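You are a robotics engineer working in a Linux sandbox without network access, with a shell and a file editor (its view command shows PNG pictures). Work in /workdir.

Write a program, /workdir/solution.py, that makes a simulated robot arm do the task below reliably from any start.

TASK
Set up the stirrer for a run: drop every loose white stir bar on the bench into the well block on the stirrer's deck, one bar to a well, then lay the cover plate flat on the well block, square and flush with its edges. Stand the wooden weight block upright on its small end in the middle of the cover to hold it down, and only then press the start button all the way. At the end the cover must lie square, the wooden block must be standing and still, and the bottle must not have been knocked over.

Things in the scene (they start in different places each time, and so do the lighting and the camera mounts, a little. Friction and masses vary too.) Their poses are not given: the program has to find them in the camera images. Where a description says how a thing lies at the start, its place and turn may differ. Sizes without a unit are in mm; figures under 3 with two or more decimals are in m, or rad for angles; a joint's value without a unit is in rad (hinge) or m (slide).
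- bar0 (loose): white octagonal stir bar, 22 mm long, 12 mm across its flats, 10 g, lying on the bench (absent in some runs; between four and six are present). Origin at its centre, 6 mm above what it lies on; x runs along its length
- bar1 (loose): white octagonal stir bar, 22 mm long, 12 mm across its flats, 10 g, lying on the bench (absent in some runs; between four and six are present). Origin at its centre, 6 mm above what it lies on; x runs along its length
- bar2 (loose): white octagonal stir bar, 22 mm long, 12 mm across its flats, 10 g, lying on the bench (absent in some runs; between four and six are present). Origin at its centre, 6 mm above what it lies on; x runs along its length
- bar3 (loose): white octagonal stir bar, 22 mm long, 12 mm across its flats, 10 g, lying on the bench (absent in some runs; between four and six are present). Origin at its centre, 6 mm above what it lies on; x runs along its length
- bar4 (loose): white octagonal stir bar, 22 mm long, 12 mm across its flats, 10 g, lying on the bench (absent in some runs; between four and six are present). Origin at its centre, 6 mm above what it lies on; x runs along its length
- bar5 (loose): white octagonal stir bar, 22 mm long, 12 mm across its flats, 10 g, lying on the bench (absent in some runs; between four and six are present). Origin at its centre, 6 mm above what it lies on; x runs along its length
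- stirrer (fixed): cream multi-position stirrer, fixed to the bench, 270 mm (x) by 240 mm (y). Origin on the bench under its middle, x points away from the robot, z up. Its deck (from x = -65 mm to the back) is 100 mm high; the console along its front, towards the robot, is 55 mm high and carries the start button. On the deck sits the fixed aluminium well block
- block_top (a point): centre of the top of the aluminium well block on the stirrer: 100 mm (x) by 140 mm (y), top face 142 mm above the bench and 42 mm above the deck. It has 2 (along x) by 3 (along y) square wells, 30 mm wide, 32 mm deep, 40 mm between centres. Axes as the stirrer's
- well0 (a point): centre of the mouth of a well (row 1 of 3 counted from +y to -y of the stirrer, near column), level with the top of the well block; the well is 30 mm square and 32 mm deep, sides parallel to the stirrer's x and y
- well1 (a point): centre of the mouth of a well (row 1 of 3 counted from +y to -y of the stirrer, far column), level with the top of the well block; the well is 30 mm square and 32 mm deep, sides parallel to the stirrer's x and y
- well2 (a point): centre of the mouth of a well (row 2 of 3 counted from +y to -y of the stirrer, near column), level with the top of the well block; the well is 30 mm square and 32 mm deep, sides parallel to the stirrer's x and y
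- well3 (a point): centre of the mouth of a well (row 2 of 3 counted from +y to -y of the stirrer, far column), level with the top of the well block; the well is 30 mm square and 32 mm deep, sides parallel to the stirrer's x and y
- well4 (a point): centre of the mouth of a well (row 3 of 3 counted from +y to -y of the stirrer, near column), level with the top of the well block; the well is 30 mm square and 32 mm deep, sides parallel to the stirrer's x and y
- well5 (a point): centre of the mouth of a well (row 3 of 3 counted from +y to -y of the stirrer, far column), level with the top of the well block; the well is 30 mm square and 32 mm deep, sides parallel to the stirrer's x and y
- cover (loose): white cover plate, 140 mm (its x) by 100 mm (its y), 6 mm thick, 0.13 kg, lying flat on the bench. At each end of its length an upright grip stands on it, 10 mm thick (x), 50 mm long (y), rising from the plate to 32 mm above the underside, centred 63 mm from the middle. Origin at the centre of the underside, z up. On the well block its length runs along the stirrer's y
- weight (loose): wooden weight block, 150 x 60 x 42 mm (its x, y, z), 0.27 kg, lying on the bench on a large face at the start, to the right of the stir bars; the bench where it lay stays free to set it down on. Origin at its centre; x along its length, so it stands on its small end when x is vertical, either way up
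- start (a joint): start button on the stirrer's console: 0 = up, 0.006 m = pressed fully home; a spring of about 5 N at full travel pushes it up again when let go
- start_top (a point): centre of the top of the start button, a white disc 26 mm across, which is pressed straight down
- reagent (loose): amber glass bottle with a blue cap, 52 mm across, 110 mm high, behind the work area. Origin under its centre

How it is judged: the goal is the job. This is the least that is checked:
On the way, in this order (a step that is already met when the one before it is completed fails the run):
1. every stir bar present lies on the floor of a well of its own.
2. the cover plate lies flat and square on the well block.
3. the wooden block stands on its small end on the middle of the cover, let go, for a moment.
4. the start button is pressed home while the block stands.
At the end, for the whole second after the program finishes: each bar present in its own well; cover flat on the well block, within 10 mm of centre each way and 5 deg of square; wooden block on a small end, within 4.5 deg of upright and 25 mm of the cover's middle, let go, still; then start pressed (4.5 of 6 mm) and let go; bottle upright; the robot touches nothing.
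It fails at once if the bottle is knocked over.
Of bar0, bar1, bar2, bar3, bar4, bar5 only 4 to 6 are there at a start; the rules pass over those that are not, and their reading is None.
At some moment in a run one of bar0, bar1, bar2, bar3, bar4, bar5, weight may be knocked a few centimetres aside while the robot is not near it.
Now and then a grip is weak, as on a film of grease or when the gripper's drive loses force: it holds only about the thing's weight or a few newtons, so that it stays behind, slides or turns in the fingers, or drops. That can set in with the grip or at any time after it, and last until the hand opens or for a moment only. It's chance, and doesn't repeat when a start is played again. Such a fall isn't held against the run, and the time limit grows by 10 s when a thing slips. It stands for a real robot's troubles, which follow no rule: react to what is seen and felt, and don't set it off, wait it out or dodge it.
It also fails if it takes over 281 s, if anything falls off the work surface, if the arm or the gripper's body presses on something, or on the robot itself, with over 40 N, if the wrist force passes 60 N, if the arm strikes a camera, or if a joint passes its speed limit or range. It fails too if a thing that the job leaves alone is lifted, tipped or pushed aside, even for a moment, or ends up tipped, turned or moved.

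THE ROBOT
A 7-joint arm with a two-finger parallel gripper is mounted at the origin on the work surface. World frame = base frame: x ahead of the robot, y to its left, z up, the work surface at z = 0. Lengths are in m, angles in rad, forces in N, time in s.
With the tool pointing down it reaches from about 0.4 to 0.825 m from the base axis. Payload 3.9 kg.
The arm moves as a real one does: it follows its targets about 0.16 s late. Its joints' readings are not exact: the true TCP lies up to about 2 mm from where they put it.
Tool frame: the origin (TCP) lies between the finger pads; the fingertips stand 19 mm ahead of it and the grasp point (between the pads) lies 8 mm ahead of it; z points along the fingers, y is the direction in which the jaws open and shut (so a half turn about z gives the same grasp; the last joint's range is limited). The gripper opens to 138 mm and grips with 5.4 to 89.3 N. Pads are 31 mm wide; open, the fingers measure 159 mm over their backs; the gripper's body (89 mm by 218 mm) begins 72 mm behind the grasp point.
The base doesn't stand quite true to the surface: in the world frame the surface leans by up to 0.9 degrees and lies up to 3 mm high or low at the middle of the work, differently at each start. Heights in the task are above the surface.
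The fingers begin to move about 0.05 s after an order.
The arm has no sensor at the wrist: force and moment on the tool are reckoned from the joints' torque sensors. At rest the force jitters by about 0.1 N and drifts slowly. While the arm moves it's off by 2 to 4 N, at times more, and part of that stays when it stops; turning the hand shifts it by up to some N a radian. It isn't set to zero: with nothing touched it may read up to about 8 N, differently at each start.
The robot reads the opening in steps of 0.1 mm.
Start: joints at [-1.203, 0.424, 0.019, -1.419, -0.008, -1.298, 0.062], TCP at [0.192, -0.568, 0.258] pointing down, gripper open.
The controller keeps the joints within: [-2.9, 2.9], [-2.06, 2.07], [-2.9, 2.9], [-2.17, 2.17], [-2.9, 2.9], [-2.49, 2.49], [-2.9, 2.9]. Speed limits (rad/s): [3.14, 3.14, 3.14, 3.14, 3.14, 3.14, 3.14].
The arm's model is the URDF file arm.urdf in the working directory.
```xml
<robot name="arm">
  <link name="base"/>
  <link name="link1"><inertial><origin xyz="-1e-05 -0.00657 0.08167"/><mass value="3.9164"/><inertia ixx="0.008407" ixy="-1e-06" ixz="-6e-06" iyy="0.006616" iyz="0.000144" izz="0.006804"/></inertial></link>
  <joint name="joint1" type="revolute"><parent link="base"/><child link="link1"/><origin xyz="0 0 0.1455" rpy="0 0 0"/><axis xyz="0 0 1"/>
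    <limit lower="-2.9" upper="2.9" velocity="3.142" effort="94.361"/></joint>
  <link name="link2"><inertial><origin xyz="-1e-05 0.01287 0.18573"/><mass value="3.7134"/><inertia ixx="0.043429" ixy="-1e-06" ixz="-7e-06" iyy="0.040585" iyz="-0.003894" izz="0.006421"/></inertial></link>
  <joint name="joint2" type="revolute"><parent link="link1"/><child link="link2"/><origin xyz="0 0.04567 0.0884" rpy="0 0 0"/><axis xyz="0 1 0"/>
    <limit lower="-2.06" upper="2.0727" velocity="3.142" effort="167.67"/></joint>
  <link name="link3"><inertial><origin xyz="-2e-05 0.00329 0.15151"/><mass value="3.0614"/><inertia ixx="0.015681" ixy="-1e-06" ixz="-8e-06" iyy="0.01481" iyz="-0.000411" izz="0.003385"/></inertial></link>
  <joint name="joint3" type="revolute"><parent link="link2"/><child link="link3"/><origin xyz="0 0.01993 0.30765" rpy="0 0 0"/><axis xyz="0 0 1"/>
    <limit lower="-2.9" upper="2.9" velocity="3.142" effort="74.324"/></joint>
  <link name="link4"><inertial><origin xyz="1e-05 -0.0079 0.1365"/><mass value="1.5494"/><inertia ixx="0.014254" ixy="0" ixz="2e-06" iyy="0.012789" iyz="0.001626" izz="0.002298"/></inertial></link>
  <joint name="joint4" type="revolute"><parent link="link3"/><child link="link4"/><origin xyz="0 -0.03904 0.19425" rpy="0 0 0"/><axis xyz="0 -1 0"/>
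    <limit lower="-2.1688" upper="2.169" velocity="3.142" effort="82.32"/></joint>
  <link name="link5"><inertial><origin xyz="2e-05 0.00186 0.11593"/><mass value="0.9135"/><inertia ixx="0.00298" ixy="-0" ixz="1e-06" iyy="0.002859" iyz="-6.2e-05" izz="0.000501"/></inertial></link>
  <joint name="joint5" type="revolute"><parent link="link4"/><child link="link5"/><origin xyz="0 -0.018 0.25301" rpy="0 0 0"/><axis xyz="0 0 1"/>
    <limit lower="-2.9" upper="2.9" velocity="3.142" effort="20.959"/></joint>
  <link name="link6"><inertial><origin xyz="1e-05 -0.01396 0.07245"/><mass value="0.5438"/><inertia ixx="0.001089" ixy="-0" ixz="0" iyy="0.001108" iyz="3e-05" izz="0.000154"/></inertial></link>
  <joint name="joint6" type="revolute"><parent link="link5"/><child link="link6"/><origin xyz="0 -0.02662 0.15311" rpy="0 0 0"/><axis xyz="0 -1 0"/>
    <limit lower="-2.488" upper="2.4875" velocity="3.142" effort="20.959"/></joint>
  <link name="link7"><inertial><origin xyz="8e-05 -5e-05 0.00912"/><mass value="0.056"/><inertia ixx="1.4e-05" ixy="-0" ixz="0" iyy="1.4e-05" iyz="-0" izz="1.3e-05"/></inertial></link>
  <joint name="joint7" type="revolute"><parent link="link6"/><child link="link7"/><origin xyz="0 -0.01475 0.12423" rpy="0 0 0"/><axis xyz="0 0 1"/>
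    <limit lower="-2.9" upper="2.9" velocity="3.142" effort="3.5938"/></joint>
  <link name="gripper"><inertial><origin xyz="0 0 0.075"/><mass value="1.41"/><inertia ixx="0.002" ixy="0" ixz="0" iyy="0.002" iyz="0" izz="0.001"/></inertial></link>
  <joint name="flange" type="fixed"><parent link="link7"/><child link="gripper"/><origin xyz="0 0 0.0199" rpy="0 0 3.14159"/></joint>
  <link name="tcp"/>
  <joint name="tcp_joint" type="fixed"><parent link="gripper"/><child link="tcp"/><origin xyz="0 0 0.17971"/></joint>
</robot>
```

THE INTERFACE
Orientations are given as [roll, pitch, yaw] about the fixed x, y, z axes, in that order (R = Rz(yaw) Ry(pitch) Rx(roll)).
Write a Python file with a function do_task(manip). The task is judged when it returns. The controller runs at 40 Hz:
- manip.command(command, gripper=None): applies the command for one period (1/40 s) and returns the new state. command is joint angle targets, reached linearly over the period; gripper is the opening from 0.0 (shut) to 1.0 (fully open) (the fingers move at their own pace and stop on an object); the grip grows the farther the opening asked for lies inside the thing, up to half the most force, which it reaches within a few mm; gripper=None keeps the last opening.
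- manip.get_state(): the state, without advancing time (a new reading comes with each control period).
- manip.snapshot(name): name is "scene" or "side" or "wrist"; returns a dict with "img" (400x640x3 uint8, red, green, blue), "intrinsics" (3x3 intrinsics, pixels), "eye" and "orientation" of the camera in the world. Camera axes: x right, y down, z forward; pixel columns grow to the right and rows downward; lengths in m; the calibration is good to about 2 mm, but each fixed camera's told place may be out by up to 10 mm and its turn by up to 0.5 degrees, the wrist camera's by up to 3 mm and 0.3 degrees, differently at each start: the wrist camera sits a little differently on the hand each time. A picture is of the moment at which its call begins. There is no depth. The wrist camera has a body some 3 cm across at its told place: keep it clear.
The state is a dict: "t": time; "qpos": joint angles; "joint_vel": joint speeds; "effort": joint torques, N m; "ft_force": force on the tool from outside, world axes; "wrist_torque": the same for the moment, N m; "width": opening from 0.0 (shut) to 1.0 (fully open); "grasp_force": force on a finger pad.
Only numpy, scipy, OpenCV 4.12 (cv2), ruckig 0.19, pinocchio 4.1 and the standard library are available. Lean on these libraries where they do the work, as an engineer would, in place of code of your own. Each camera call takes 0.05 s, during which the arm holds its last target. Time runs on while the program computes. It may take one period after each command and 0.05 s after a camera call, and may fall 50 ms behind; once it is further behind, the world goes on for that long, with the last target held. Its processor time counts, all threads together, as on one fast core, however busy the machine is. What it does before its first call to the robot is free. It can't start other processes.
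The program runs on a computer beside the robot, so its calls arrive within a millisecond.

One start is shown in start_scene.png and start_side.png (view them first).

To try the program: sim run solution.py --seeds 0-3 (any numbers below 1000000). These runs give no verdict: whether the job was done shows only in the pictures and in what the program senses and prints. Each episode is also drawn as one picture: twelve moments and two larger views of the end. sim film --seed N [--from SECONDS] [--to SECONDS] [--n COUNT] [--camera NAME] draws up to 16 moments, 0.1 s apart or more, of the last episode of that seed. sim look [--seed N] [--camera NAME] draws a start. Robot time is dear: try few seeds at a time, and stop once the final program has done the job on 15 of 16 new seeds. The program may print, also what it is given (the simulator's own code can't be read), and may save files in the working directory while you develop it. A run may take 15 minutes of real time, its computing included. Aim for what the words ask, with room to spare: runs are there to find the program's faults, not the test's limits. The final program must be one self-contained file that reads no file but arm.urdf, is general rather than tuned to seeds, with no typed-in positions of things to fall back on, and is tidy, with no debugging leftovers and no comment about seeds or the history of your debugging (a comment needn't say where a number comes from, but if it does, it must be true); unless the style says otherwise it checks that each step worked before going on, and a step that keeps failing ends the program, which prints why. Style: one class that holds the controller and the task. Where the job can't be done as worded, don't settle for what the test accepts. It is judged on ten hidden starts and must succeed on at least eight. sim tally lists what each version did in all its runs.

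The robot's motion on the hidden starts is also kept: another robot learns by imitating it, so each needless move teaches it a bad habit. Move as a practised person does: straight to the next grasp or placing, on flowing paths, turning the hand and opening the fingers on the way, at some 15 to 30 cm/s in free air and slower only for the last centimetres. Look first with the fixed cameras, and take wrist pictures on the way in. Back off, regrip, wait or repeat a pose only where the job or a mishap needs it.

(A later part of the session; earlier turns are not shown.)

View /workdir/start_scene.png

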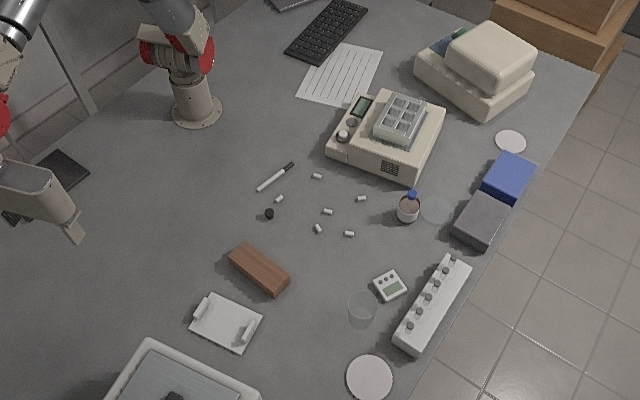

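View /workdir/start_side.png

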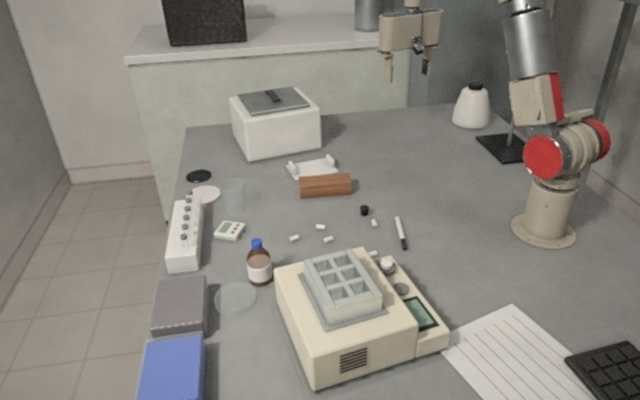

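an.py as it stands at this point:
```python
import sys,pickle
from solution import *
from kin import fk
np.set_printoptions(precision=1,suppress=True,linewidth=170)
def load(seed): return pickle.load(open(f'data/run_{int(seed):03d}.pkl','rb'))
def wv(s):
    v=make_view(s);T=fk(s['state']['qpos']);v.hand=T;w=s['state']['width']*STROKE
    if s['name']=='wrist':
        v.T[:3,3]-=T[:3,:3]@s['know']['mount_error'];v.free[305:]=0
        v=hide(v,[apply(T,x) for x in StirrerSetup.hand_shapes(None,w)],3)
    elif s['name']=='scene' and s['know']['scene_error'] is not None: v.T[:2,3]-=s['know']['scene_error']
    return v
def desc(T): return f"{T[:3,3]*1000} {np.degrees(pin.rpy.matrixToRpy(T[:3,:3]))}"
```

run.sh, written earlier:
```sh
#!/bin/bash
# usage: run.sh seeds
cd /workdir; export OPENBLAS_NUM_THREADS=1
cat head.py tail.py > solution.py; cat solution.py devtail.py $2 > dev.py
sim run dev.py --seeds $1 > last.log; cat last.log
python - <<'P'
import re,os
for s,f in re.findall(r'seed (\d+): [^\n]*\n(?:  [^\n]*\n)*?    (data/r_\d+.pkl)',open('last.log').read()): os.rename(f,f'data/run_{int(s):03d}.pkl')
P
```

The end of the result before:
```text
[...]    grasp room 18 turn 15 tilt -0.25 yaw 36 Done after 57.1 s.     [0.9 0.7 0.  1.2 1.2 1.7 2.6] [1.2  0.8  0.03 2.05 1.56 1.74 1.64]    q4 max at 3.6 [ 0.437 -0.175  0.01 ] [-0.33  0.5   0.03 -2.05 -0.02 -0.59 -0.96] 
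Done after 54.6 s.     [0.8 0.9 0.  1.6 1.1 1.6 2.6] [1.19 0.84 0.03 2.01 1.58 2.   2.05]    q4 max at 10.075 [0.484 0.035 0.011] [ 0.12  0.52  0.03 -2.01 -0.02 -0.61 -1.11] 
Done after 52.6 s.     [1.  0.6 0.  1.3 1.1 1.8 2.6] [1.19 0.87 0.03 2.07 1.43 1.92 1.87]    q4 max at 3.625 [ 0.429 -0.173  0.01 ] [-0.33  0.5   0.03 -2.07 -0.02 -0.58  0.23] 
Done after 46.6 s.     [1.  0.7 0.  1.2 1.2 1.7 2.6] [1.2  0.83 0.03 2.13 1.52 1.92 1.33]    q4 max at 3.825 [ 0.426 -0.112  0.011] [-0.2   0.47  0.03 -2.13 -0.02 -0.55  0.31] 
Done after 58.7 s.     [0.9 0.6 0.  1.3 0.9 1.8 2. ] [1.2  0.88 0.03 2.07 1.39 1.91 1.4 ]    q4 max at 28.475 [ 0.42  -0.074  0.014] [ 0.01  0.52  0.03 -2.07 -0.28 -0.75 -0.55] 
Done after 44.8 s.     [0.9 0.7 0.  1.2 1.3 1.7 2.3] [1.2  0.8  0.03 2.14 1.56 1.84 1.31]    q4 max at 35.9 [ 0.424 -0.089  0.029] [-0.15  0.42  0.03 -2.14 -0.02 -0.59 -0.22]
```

```bash
cd /workdir && cat > devtail.py <<'E'


_do = do_task
HOOK = None
def do_task(manip):
    import pickle, time, traceback, sys
    rec = dict(cmd=[], shots=[], notes=[])
    clock = [time.process_time()]; slow = []
    def lap(who):
        d = time.process_time() - clock[0]
        if d > 0.06: slow.append((round(manip.get_state()['t'], 1), who, round(d * 1000)))
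    class M:
        def get_state(s): return manip.get_state()
        def command(s, q, g=None):
            lap(rec['shots'][-1]['who'])
            if HOOK: g = HOOK(job, g)
            st = manip.command(q, g); clock[0] = time.process_time(); rec['cmd'].append((q, g, st, job.path[0].copy())); return st
        def snapshot(s, n):
            st = manip.get_state(); d = manip.snapshot(n); clock[0] = time.process_time()
            f = sys._getframe(1); me = job
            know = {k: (np.array(v).copy() if v is not None else None) for k, v in vars(me).items() if k in ('block','cover','weight','bottle','bars','lean','mount_error','filled','scene_error','button')}
            rec['shots'].append(dict(d, name=n, state=st, who=f.f_back.f_code.co_name if f.f_code.co_name=='look' else 'survey', know=know)); return d
    job = StirrerSetup(M())
    try:
        job.run()
    except Exception:
        print(traceback.format_exc()[-900:])
    print('plane', job.plane.round(4), len(job.heights), 'filled', job.filled.sum(), [round(float(np.mean(x or 0)), 1) for x in job.sightings])
    weak = [(round(b[2]['t'],1), round(b[2]['width']*138), round(b[2]['grasp_force'])) for a, b in zip(rec['cmd'], rec['cmd'][3:]) if a[2]['grasp_force'] > 40 and 1 < b[2]['grasp_force'] < 36 and a[1] == b[1]]
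    print('weak', [w for i, w in enumerate(weak) if i == 0 or w[0] > weak[i-1][0] + .3], 'slow', slow[1:])
    for n in ('wrist', 'side', 'scene'):
        rec['shots'].append(dict(manip.snapshot(n), name=n, state=manip.get_state(), who='end', know=rec['shots'][-1]['know']))
    f = f'data/r_{time.time_ns()}.pkl'; print(f)
    pickle.dump(rec, open(f, 'wb'))
E
./run.sh 100-103
```

```text
seed 100: ran (70.62 s, 1.22 s of it while the program computed)
  peaks (forces smoothed over 0.04 s; joint_speed as a share of its limit): {'wrist_N': 18.91, 'joint_speed': 0.66}
  printed:
    DBG cover 0.7 0.013822387325469863
    DBG held 1 0.87 [-0.0037  0.0002  0.0009] [-0.004 -0.004  0.001]
    DBG cover placed 0.72 0.00040939660554280917 0.0033244517929089668
    DBG weight 0.72 0.004784602092765941
    DBG held 1 0.96 [-0.0005  0.0001  0.0048] [ 0.   -0.01 -0.  ]
    DBG moved False slid False [[295.  35.]
     [370.  35.]]
    DBG held 1 0.98 [-0.0004 -0.0001  0.005 ] [ 0.    -0.013  0.001]
    DBG moved False slid False [[295.  35.]
     [370.  35.]]
    DBG button 0.69 [-0.1315 -0.0775 -0.066 ] 0.0003525466290642898
    DBG standing 0.016649830806927838 1.0
    DBG check cover [(np.float64(0.0), np.float64(0.0004)), (np.float64(0.0), np.float64(0.0268))]
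    60.3 s, press_start: the weight does not stand on the middle of the cover
    DBG weight 0.86 0.004466803746772754
    DBG button 0.71 [-0.1325 -0.0775 -0.066 ] 0.0009999999999840802
    DBG standing 0.005040217510512963 1.0
    DBG press True 0.005916041136192485
    DBG standing 0.005127825561691223 1.0
    Done after 69.1 s.
    plane [-0.0011 -0.0004 -0.0024] 2 filled 6 [20.8, 16.4, 18.9, 16.4, 17.1, 18.8]
    weak [(12.9, 21, 19)] slow [(13.6, 'drop_bar', 66), (15.1, 'watch_bench', 204), (16.0, 'check_well', 208), (20.8, 'drop_bar', 323), (22.0, 'watch_bench', 358), (22.4, 'check_well', 309), (22.4, 'check_well', 89), (23.5, 'fetch_bar', 783), (27.8, 'watch_bench', 85), (28.2, 'check_well', 112), (29.4, 'fetch_bar', 162), (32.3, 'drop_bar', 88), (33.5, 'watch_bench', 72), (34.1, 'check_well', 279), (34.1, 'check_well', 67), (38.8, 'drop_bar', 508), (40.0, 'watch_bench', 267)]
    data/r_1799222148668671781.pkl
seed 101: ran (51.38 s, 1.8 s of it while the program computed)
  peaks (forces smoothed over 0.04 s; joint_speed as a share of its limit): {'wrist_N': 15.61, 'joint_speed': 0.41}
  printed:
    DBG cover 0.89 0.008842131379144802
    DBG held 1 0.77 [-0.0004 -0.0001 -0.0005] [-0.001 -0.064  0.   ]
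    DBG cover placed 0.69 0.002808679146118401 -0.0010932094036650852
    DBG weight 0.77 0.0032593722798895017
    DBG held 1 1.0 [ 0.0007 -0.0002  0.0034] [-0. -0.  0.]
    DBG moved False slid False [[297.  34.]
     [372.  34.]]
    DBG held 1 0.98 [ 0.0008 -0.0002  0.0033] [-0.     0.002 -0.   ]
    DBG moved False slid False [[297.  34.]
     [372.  34.]]
    DBG button 0.78 [-0.1305 -0.0775 -0.066 ] 0.0019037419192337503
    DBG standing 0.003671899316426339 1.0
    DBG press True 0.006176414849051487
    DBG standing 0.00376022870949185 1.0
    Done after 49.8 s.
    plane [-0.0028  0.0123 -0.0069] 3 filled 4 [18.3, 13.1, 18.7, 12.0, 0.0, 0.0]
    weak [(26.1, 12, 33)] slow [(9.3, 'watch_bench', 60), (15.7, 'watch_bench', 190), (16.2, 'check_well', 209), (22.1, 'watch_bench', 243), (23.1, 'check_well', 104), (24.5, 'fetch_bar', 471), (29.0, 'watch_bench', 83), (29.5, 'check_well', 288), (31.6, 'lay_cover', 469), (36.2, 'see_held', 305), (37.8, 'carry_cover', 108), (39.1, 'take_weight', 650), (42.9, 'see_held', 132), (47.6, 'check_weight', 249), (49.8, 'check_weight', 682)]
    data/r_1799222103466337828.pkl
seed 102: ran (49.46 s, 1.41 s of it while the program computed)
  peaks (forces smoothed over 0.04 s; joint_speed as a share of its limit): {'wrist_N': 23.36, 'joint_speed': 0.44}
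  printed:
    DBG cover 0.86 0.005887009092434122
    DBG held 2 0.77 [-0.0008  0.0003  0.0116] [-0.003  0.048  0.   ]
    DBG cover placed 0.74 0.0013248512212221568 0.001966314965714311
    DBG weight 0.8 0.0011228891255226194
    DBG held 1 0.83 [ 0.0003 -0.      0.0049] [ 0.     0.019 -0.   ]
    DBG moved False slid False [[295.  27.]
     [370.  27.]]
    DBG held 1 0.92 [-0.0001 -0.      0.0041] [-0.    -0.006 -0.   ]
    DBG moved False slid False [[295.  27.]
     [370.  27.]]
    DBG button 0.75 [-0.1325 -0.0745 -0.066 ] 0.003458149223484786
    DBG standing 0.01221808355219161 1.0
    DBG press True 0.005947162590087457
    DBG standing 0.012152782343094661 1.0
    Done after 47.8 s.
    plane [-0.0018  0.003   0.0044] 2 filled 4 [19.2, 19.7, 21.8, 16.7, 0.0, 0.0]
    weak [(5.0, 12, 26)] slow [(8.5, 'watch_bench', 67), (12.8, 'drop_bar', 119), (14.3, 'watch_bench', 164), (15.1, 'check_well', 225), (15.2, 'check_well', 66), (20.4, 'watch_bench', 160), (21.2, 'check_well', 171), (21.2, 'check_well', 66), (22.2, 'fetch_bar', 640), (26.9, 'watch_bench', 223), (27.8, 'check_well', 331), (27.8, 'check_well', 110), (29.6, 'lay_cover', 211), (36.1, 'watch_bench', 272), (37.3, 'take_weight', 745), (38.0, 'take_weight', 92), (40.9, 'see_held', 700), (45.3, 'press_start', 87), (45.5, 'check_weight', 494)]
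    data/r_1799222097165012581.pkl
seed 103: ran (57.68 s, 1.18 s of it while the program computed)
  peaks (forces smoothed over 0.04 s; joint_speed as a share of its limit): {'wrist_N': 27.09, 'joint_speed': 0.51}
  printed:
    DBG cover 0.96 0.011451766004521838
    DBG held 1 0.8 [-0.0016  0.     -0.0003] [-0.002 -0.06   0.001]
    DBG cover placed 0.71 0.0011102389095518754 -0.009238056827771679
    DBG weight 0.9 0.0019433462368871734
    DBG held 1 0.92 [0.0006 0.0003 0.004 ] [0.    0.001 0.001]
    DBG moved False slid False [[300.  35.]
     [375.  35.]]
    DBG held 1 0.92 [0.0009 0.0002 0.0049] [0.    0.008 0.002]
    DBG moved False slid False [[300.  35.]
     [375.  35.]]
    DBG button 0.7 [-0.1325 -0.0755 -0.066 ] 0.0037220263466386516
    DBG standing 0.008675306952425615 1.0
    DBG press True 0.006238456757646366
    DBG standing 0.008965460232378772 1.0
    Done after 56.1 s.
    plane [-0.0029  0.0062  0.    ] 3 filled 5 [13.9, 15.3, 14.4, 14.9, 15.1, 0.0]
    weak [(24.9, 22, 22), (50.6, 60, 26)] slow [(14.9, 'watch_bench', 94), (21.4, 'watch_bench', 184), (23.5, 'fetch_bar', 500), (26.9, 'drop_bar', 416), (28.6, 'watch_bench', 280), (29.4, 'check_well', 380), (29.4, 'check_well', 115), (33.4, 'drop_bar', 467), (35.6, 'check_well', 392), (35.6, 'check_well', 185), (37.6, 'lay_cover', 1247), (37.9, 'lay_cover', 334), (42.2, 'see_held', 500), (44.0, 'watch_bench', 194), (46.0, 'take_weight', 551), (49.1, 'see_held', 665), (49.6, 'see_held', 475), (54.9, 'check_weight', 86)]
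    data/r_1799222112376260977.pkl
seed 100 drawn, picture: /workdir/pics/film_41_100.png
seed 101 drawn, picture: /workdir/pics/film_41_101.png
seed 102 drawn, picture: /workdir/pics/film_41_102.png
seed 103 drawn, picture: /workdir/pics/film_41_103.png
4 run
```

```bash
cd /workdir && export OPENBLAS_NUM_THREADS=1 && python show.py 100 44 80 all && cp m.png m1.png && python show.py 102 28 60 all
```

View /workdir/m1.png

View /workdir/m.png

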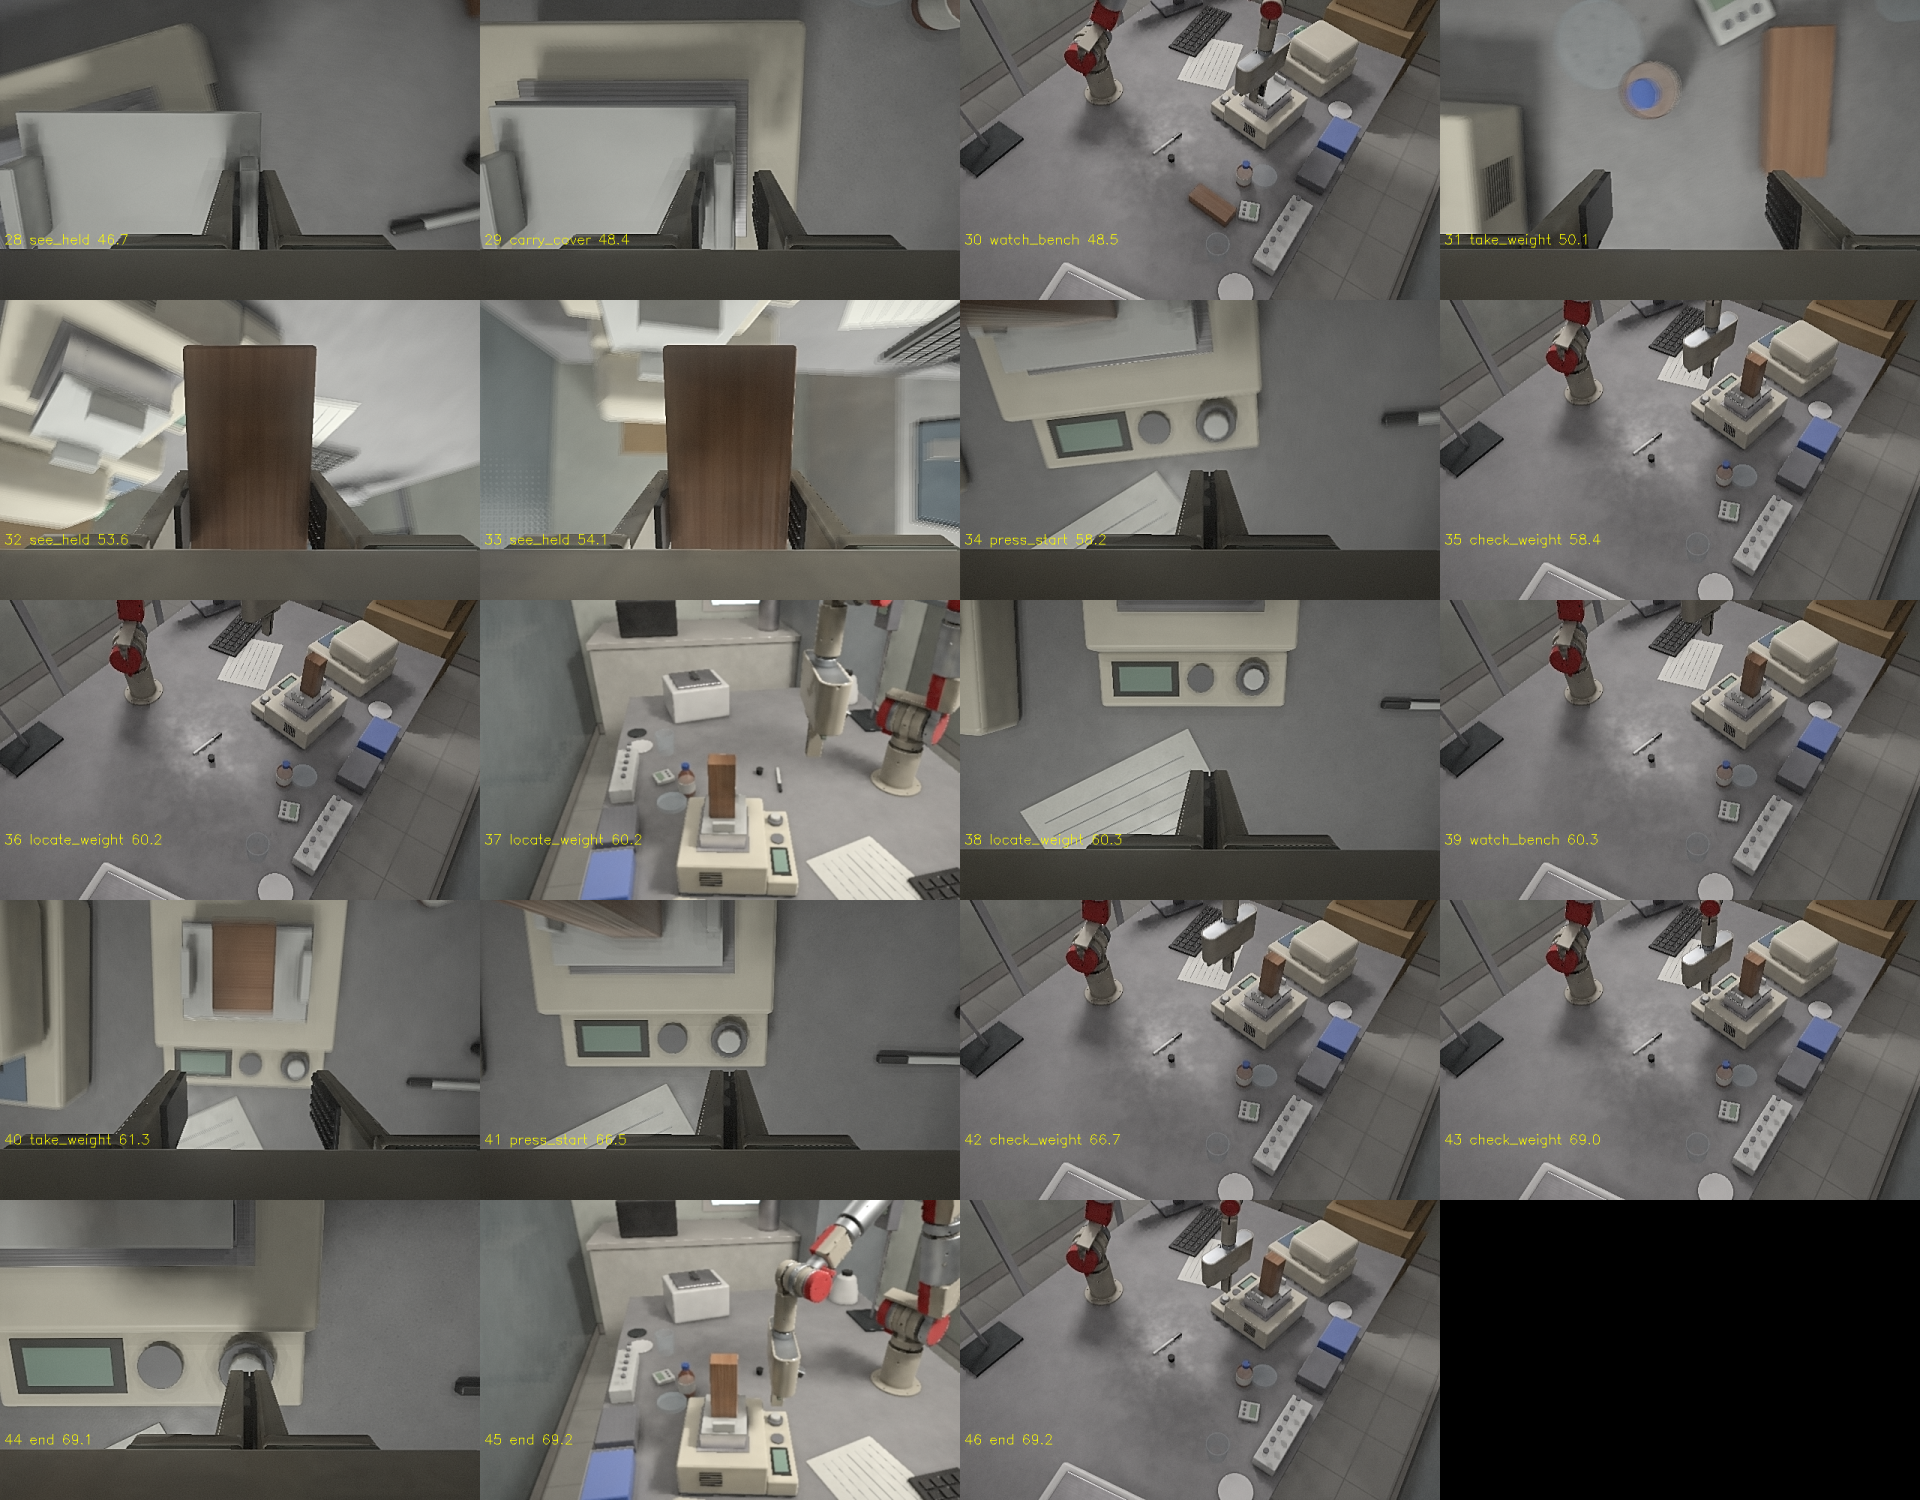

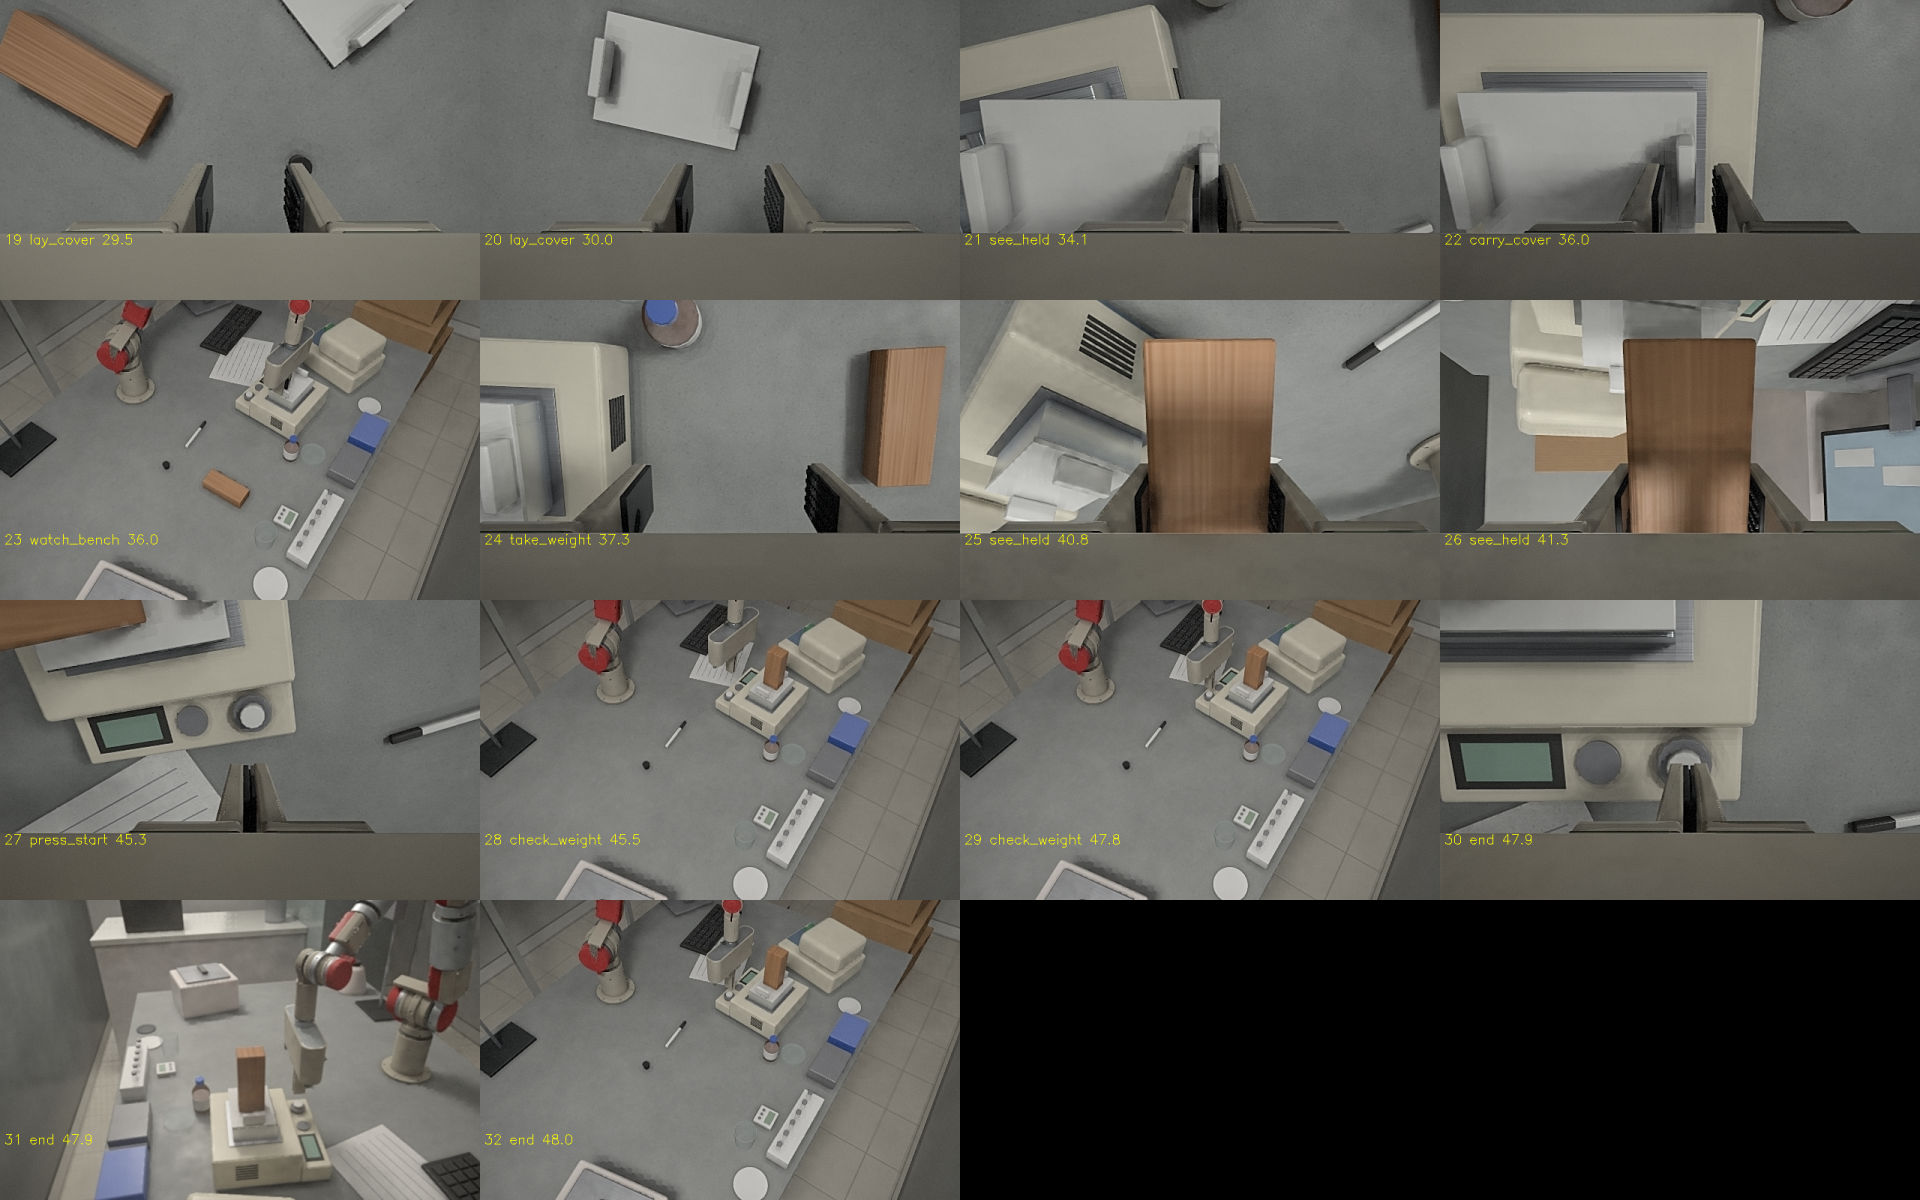

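```bash
cd /workdir && sim film --seed 100 --from 54.6 --to 58.4 --n 16 --camera side; export OPENBLAS_NUM_THREADS=1; cat > b14.py <<'E'
from an import *
for sd in sys.argv[1:]:
    r=load(sd);C=r['cmd'];w=np.array([c[2]['width'] for c in C])*138;f=np.array([c[2]['grasp_force'] for c in C]);K=r['shots'][-1]['know']
    k=np.flatnonzero((f>20)&(w>9)&(w<10.2));a,b=fk(C[k[0]][2]['qpos']),fk(C[k[-1]][2]['qpos'])
    cov=[s['know']['cover'] for s in r['shots'] if s['who']=='see_held'][0]
    print(sd,'grasp above cover %.1f  release above block %.1f'%((a[2,3]-cov[2,3])*1000,(b[2,3]-K['block'][2,3])*1000),K['mount_error']*1000)
E
python b14.py 100 101 102 103
```

```text
picture: /workdir/pics/part_2_100.png
100 grasp above cover 30.3  release above block 30.1 [-1.4  0.   0.8]
101 grasp above cover 30.2  release above block 32.7 [-0.9  0.7 -0.1]
102 grasp above cover 30.1  release above block 38.1 [1.6 0.  3.3]
103 grasp above cover 30.1  release above block 31.3 [-0.9  1.6  1. ]
```

View /workdir/pics/part_2_100.png

```bash
cd /workdir && export OPENBLAS_NUM_THREADS=1 && python show.py 102 30 42
```

View /workdir/m0.png

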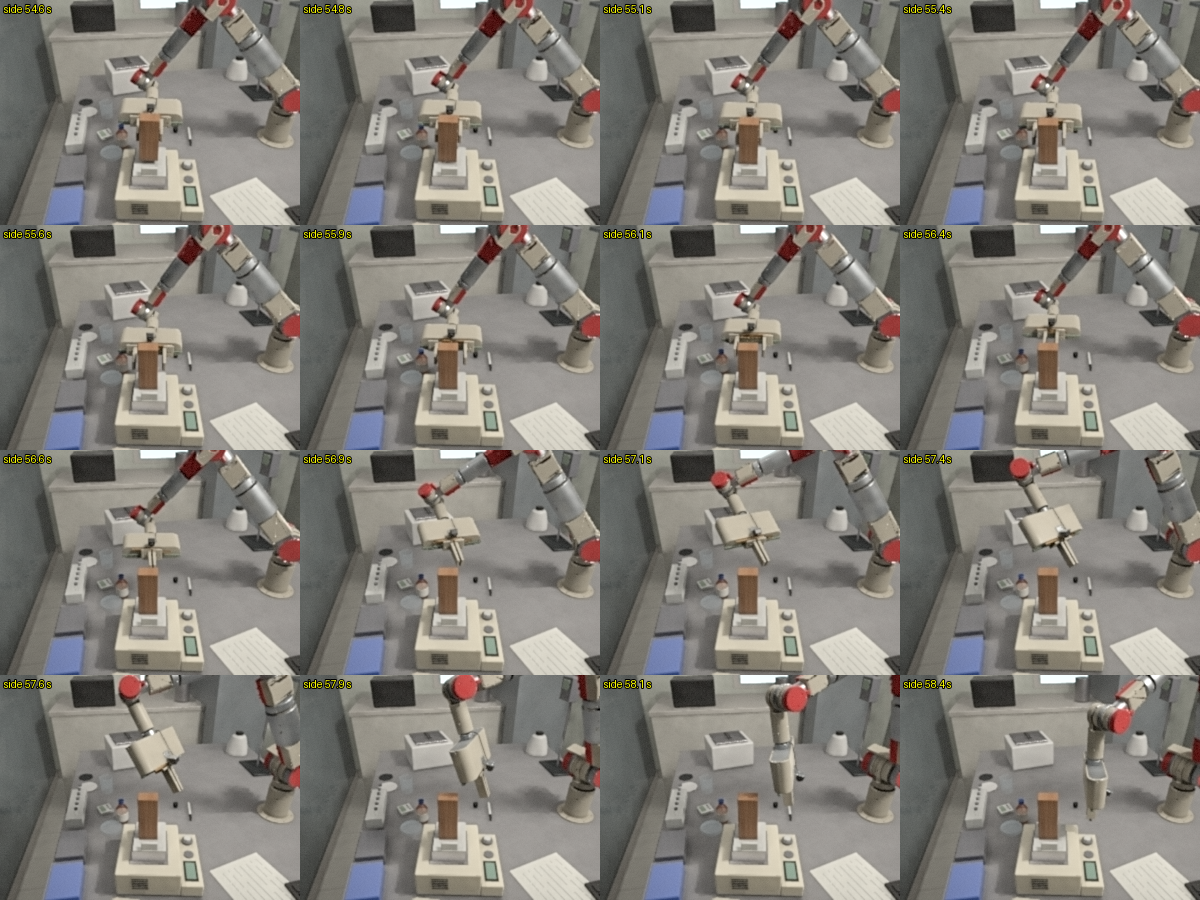

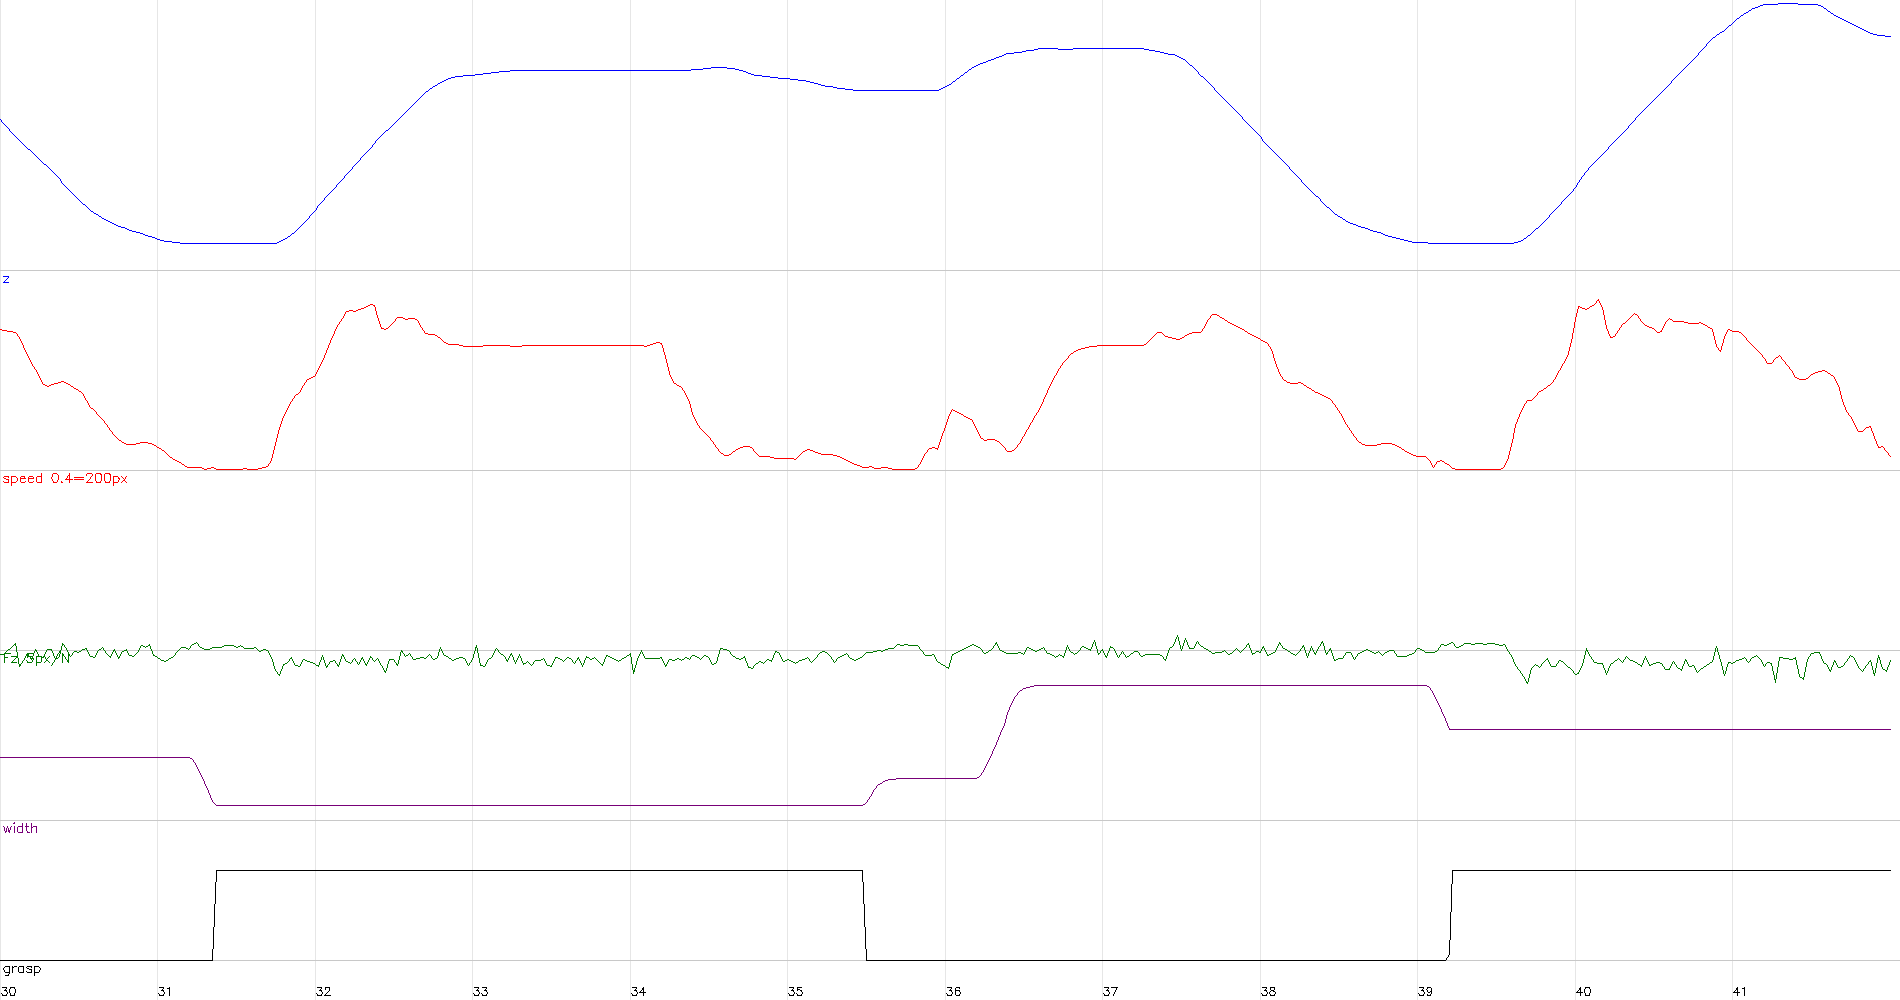

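```bash
cd /workdir && export OPENBLAS_NUM_THREADS=1 && cat > b15.py <<'E'
from an import *
np.set_printoptions(precision=3)
ims=[]
for sd in sys.argv[1:]:
    r=load(sd);C=r['cmd'];w=np.array([c[2]['width'] for c in C])*138;f=np.array([c[2]['grasp_force'] for c in C])
    k=np.flatnonzero((f>20)&(w>9)&(w<10.2));H=fk(C[k[1]][2]['qpos'])
    s=[s for s in r['shots'] if s['who'] in('see_held','carry_cover')][0];held=np.linalg.inv(H)@s['know']['cover']
    held=frame((held[0, 3], GRIP_X * np.sign(held[1, 3]), held[2, 3]), np.pi / 2, 0, np.pi)
    v=wv(s);v.T=np.linalg.inv(v.hand)@v.T;im=np.ascontiguousarray(s['img'][:320,:,::-1])
    for dz in(0,.008,.016):
        g=frame((0,0,dz))@held
        for sig,re in(((0.003, 0.0003, 0.003, 0.01, 0.05, 0.002),(6,4,2,2)),((0.005, 0.0005, 0.005, 0.01, 0.02, 0.002),(14,8,4,2,2))):
            T,sh=fit_edges(v,v.grey,outline(v,g,PLATE_ON_METAL,6),g,sig,re);print(sd,dz,'%.2f'%sh,(T[:3,3]-held[:3,3])*1000,pin.log3(T[:3,:3]@held[:3,:3].T),end=' | ')
        print()
    for p in project(v,apply(held,outline(v,held,PLATE_ON_METAL,6)[0])): cv2.circle(im,(int(p[0]),int(p[1])),1,(0,0,255))
    ims.append(im)
ims+=[ims[0]*0]*(-len(ims)%3)
cv2.imwrite('m.png',np.vstack([np.hstack(ims[i:i+3]) for i in range(0,len(ims),3)]))
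E
python b15.py 100 101 102 103 3 4
```

View /workdir/m.png

```text
100 0 0.87 [-3.727  0.198  0.899] [-0.004 -0.004  0.001] | 100 0 0.74 [-3.036 -0.004 -5.319] [ 0.    -0.015  0.001] | 
100 0.008 0.68 [-0.955  0.412  9.521] [-0.001  0.057  0.001] | 100 0.008 0.80 [-4.436  0.622  9.621] [-0.002  0.032  0.   ] | 
100 0.016 0.52 [-1.527  0.678 18.965] [-0.002  0.035  0.001] | 100 0.016 0.83 [-6.115  0.982 18.973] [-0.002  0.004  0.001] | 
101 0 0.77 [-0.399 -0.062 -0.538] [-0.001 -0.064  0.   ] | 101 0 0.69 [ 0.234 -0.221 -2.711] [-0.    -0.017  0.001] | 
101 0.008 0.78 [-0.356  0.209  9.963] [-0.002  0.05   0.   ] | 101 0.008 0.77 [-0.802  0.387 11.863] [-0.002  0.03   0.   ] | 
101 0.016 0.88 [-1.808  0.409 17.226] [-0.002  0.005  0.001] | 101 0.016 0.83 [-1.735  0.624 16.877] [-0.001  0.001  0.   ] | 
102 0 0.62 [-0.967  0.056 -0.603] [-0.    -0.096  0.   ] | 102 0 0.74 [-0.226 -0.067 -1.473] [ 0.    -0.011  0.   ] | 
102 0.008 0.77 [-0.802  0.333 11.569] [-0.003  0.048  0.   ] | 102 0.008 0.73 [-1.188  0.477 11.66 ] [-0.001  0.013 -0.   ] | 
102 0.016 0.77 [-2.122  0.534 18.772] [-0.002 -0.001  0.001] | 102 0.016 0.81 [-2.091  0.739 18.434] [-0.001 -0.009  0.   ] | 
103 0 0.80 [-1.603  0.037 -0.326] [-0.002 -0.06   0.001] | 103 0 0.70 [-0.968 -0.326 -5.384] [-0.003 -0.043  0.002] | 
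103 0.008 0.85 [-0.493  0.078  8.397] [-0.003  0.105  0.   ] | 103 0.008 0.83 [-2.153  0.357 11.812] [-0.006  0.021  0.001] | 
103 0.016 0.82 [-3.311  0.42  20.066] [-0.007  0.006  0.002] | 103 0.016 0.83 [-3.271  0.682 19.705] [-0.005  0.004  0.001] | 
3 0 0.78 [1.837 0.029 0.584] [ 0.002  0.058 -0.001] | 3 0 0.69 [1.39  0.25  3.162] [ 0.     0.045 -0.001] | 
3 0.008 0.69 [ 0.1    0.323 10.216] [ 0.    -0.001 -0.   ] | 3 0.008 0.66 [ 0.178  0.539 12.148] [ 0.001  0.014 -0.001] | 
3 0.016 0.63 [-0.413  0.091 15.883] [ 0.001 -0.005 -0.   ] | 3 0.016 0.71 [-0.385  0.661 15.145] [ 0.001 -0.002 -0.   ] | 
4 0 0.66 [-0.404  0.295  0.316] [-0.    -0.031  0.   ] | 4 0 0.61 [ 0.281  0.667 -4.154] [ 0.001 -0.01   0.   ] | 
4 0.008 0.71 [0.079 0.416 9.748] [-0.001  0.083  0.   ] | 4 0.008 0.53 [-1.425  1.012 15.137] [-0.002  0.014  0.   ] | 
4 0.016 0.71 [-1.855  0.527 17.427] [-0.001  0.004  0.001] | 4 0.016 0.74 [ 1.861  1.008 16.4  ] [-0.002  0.01   0.001] |
```

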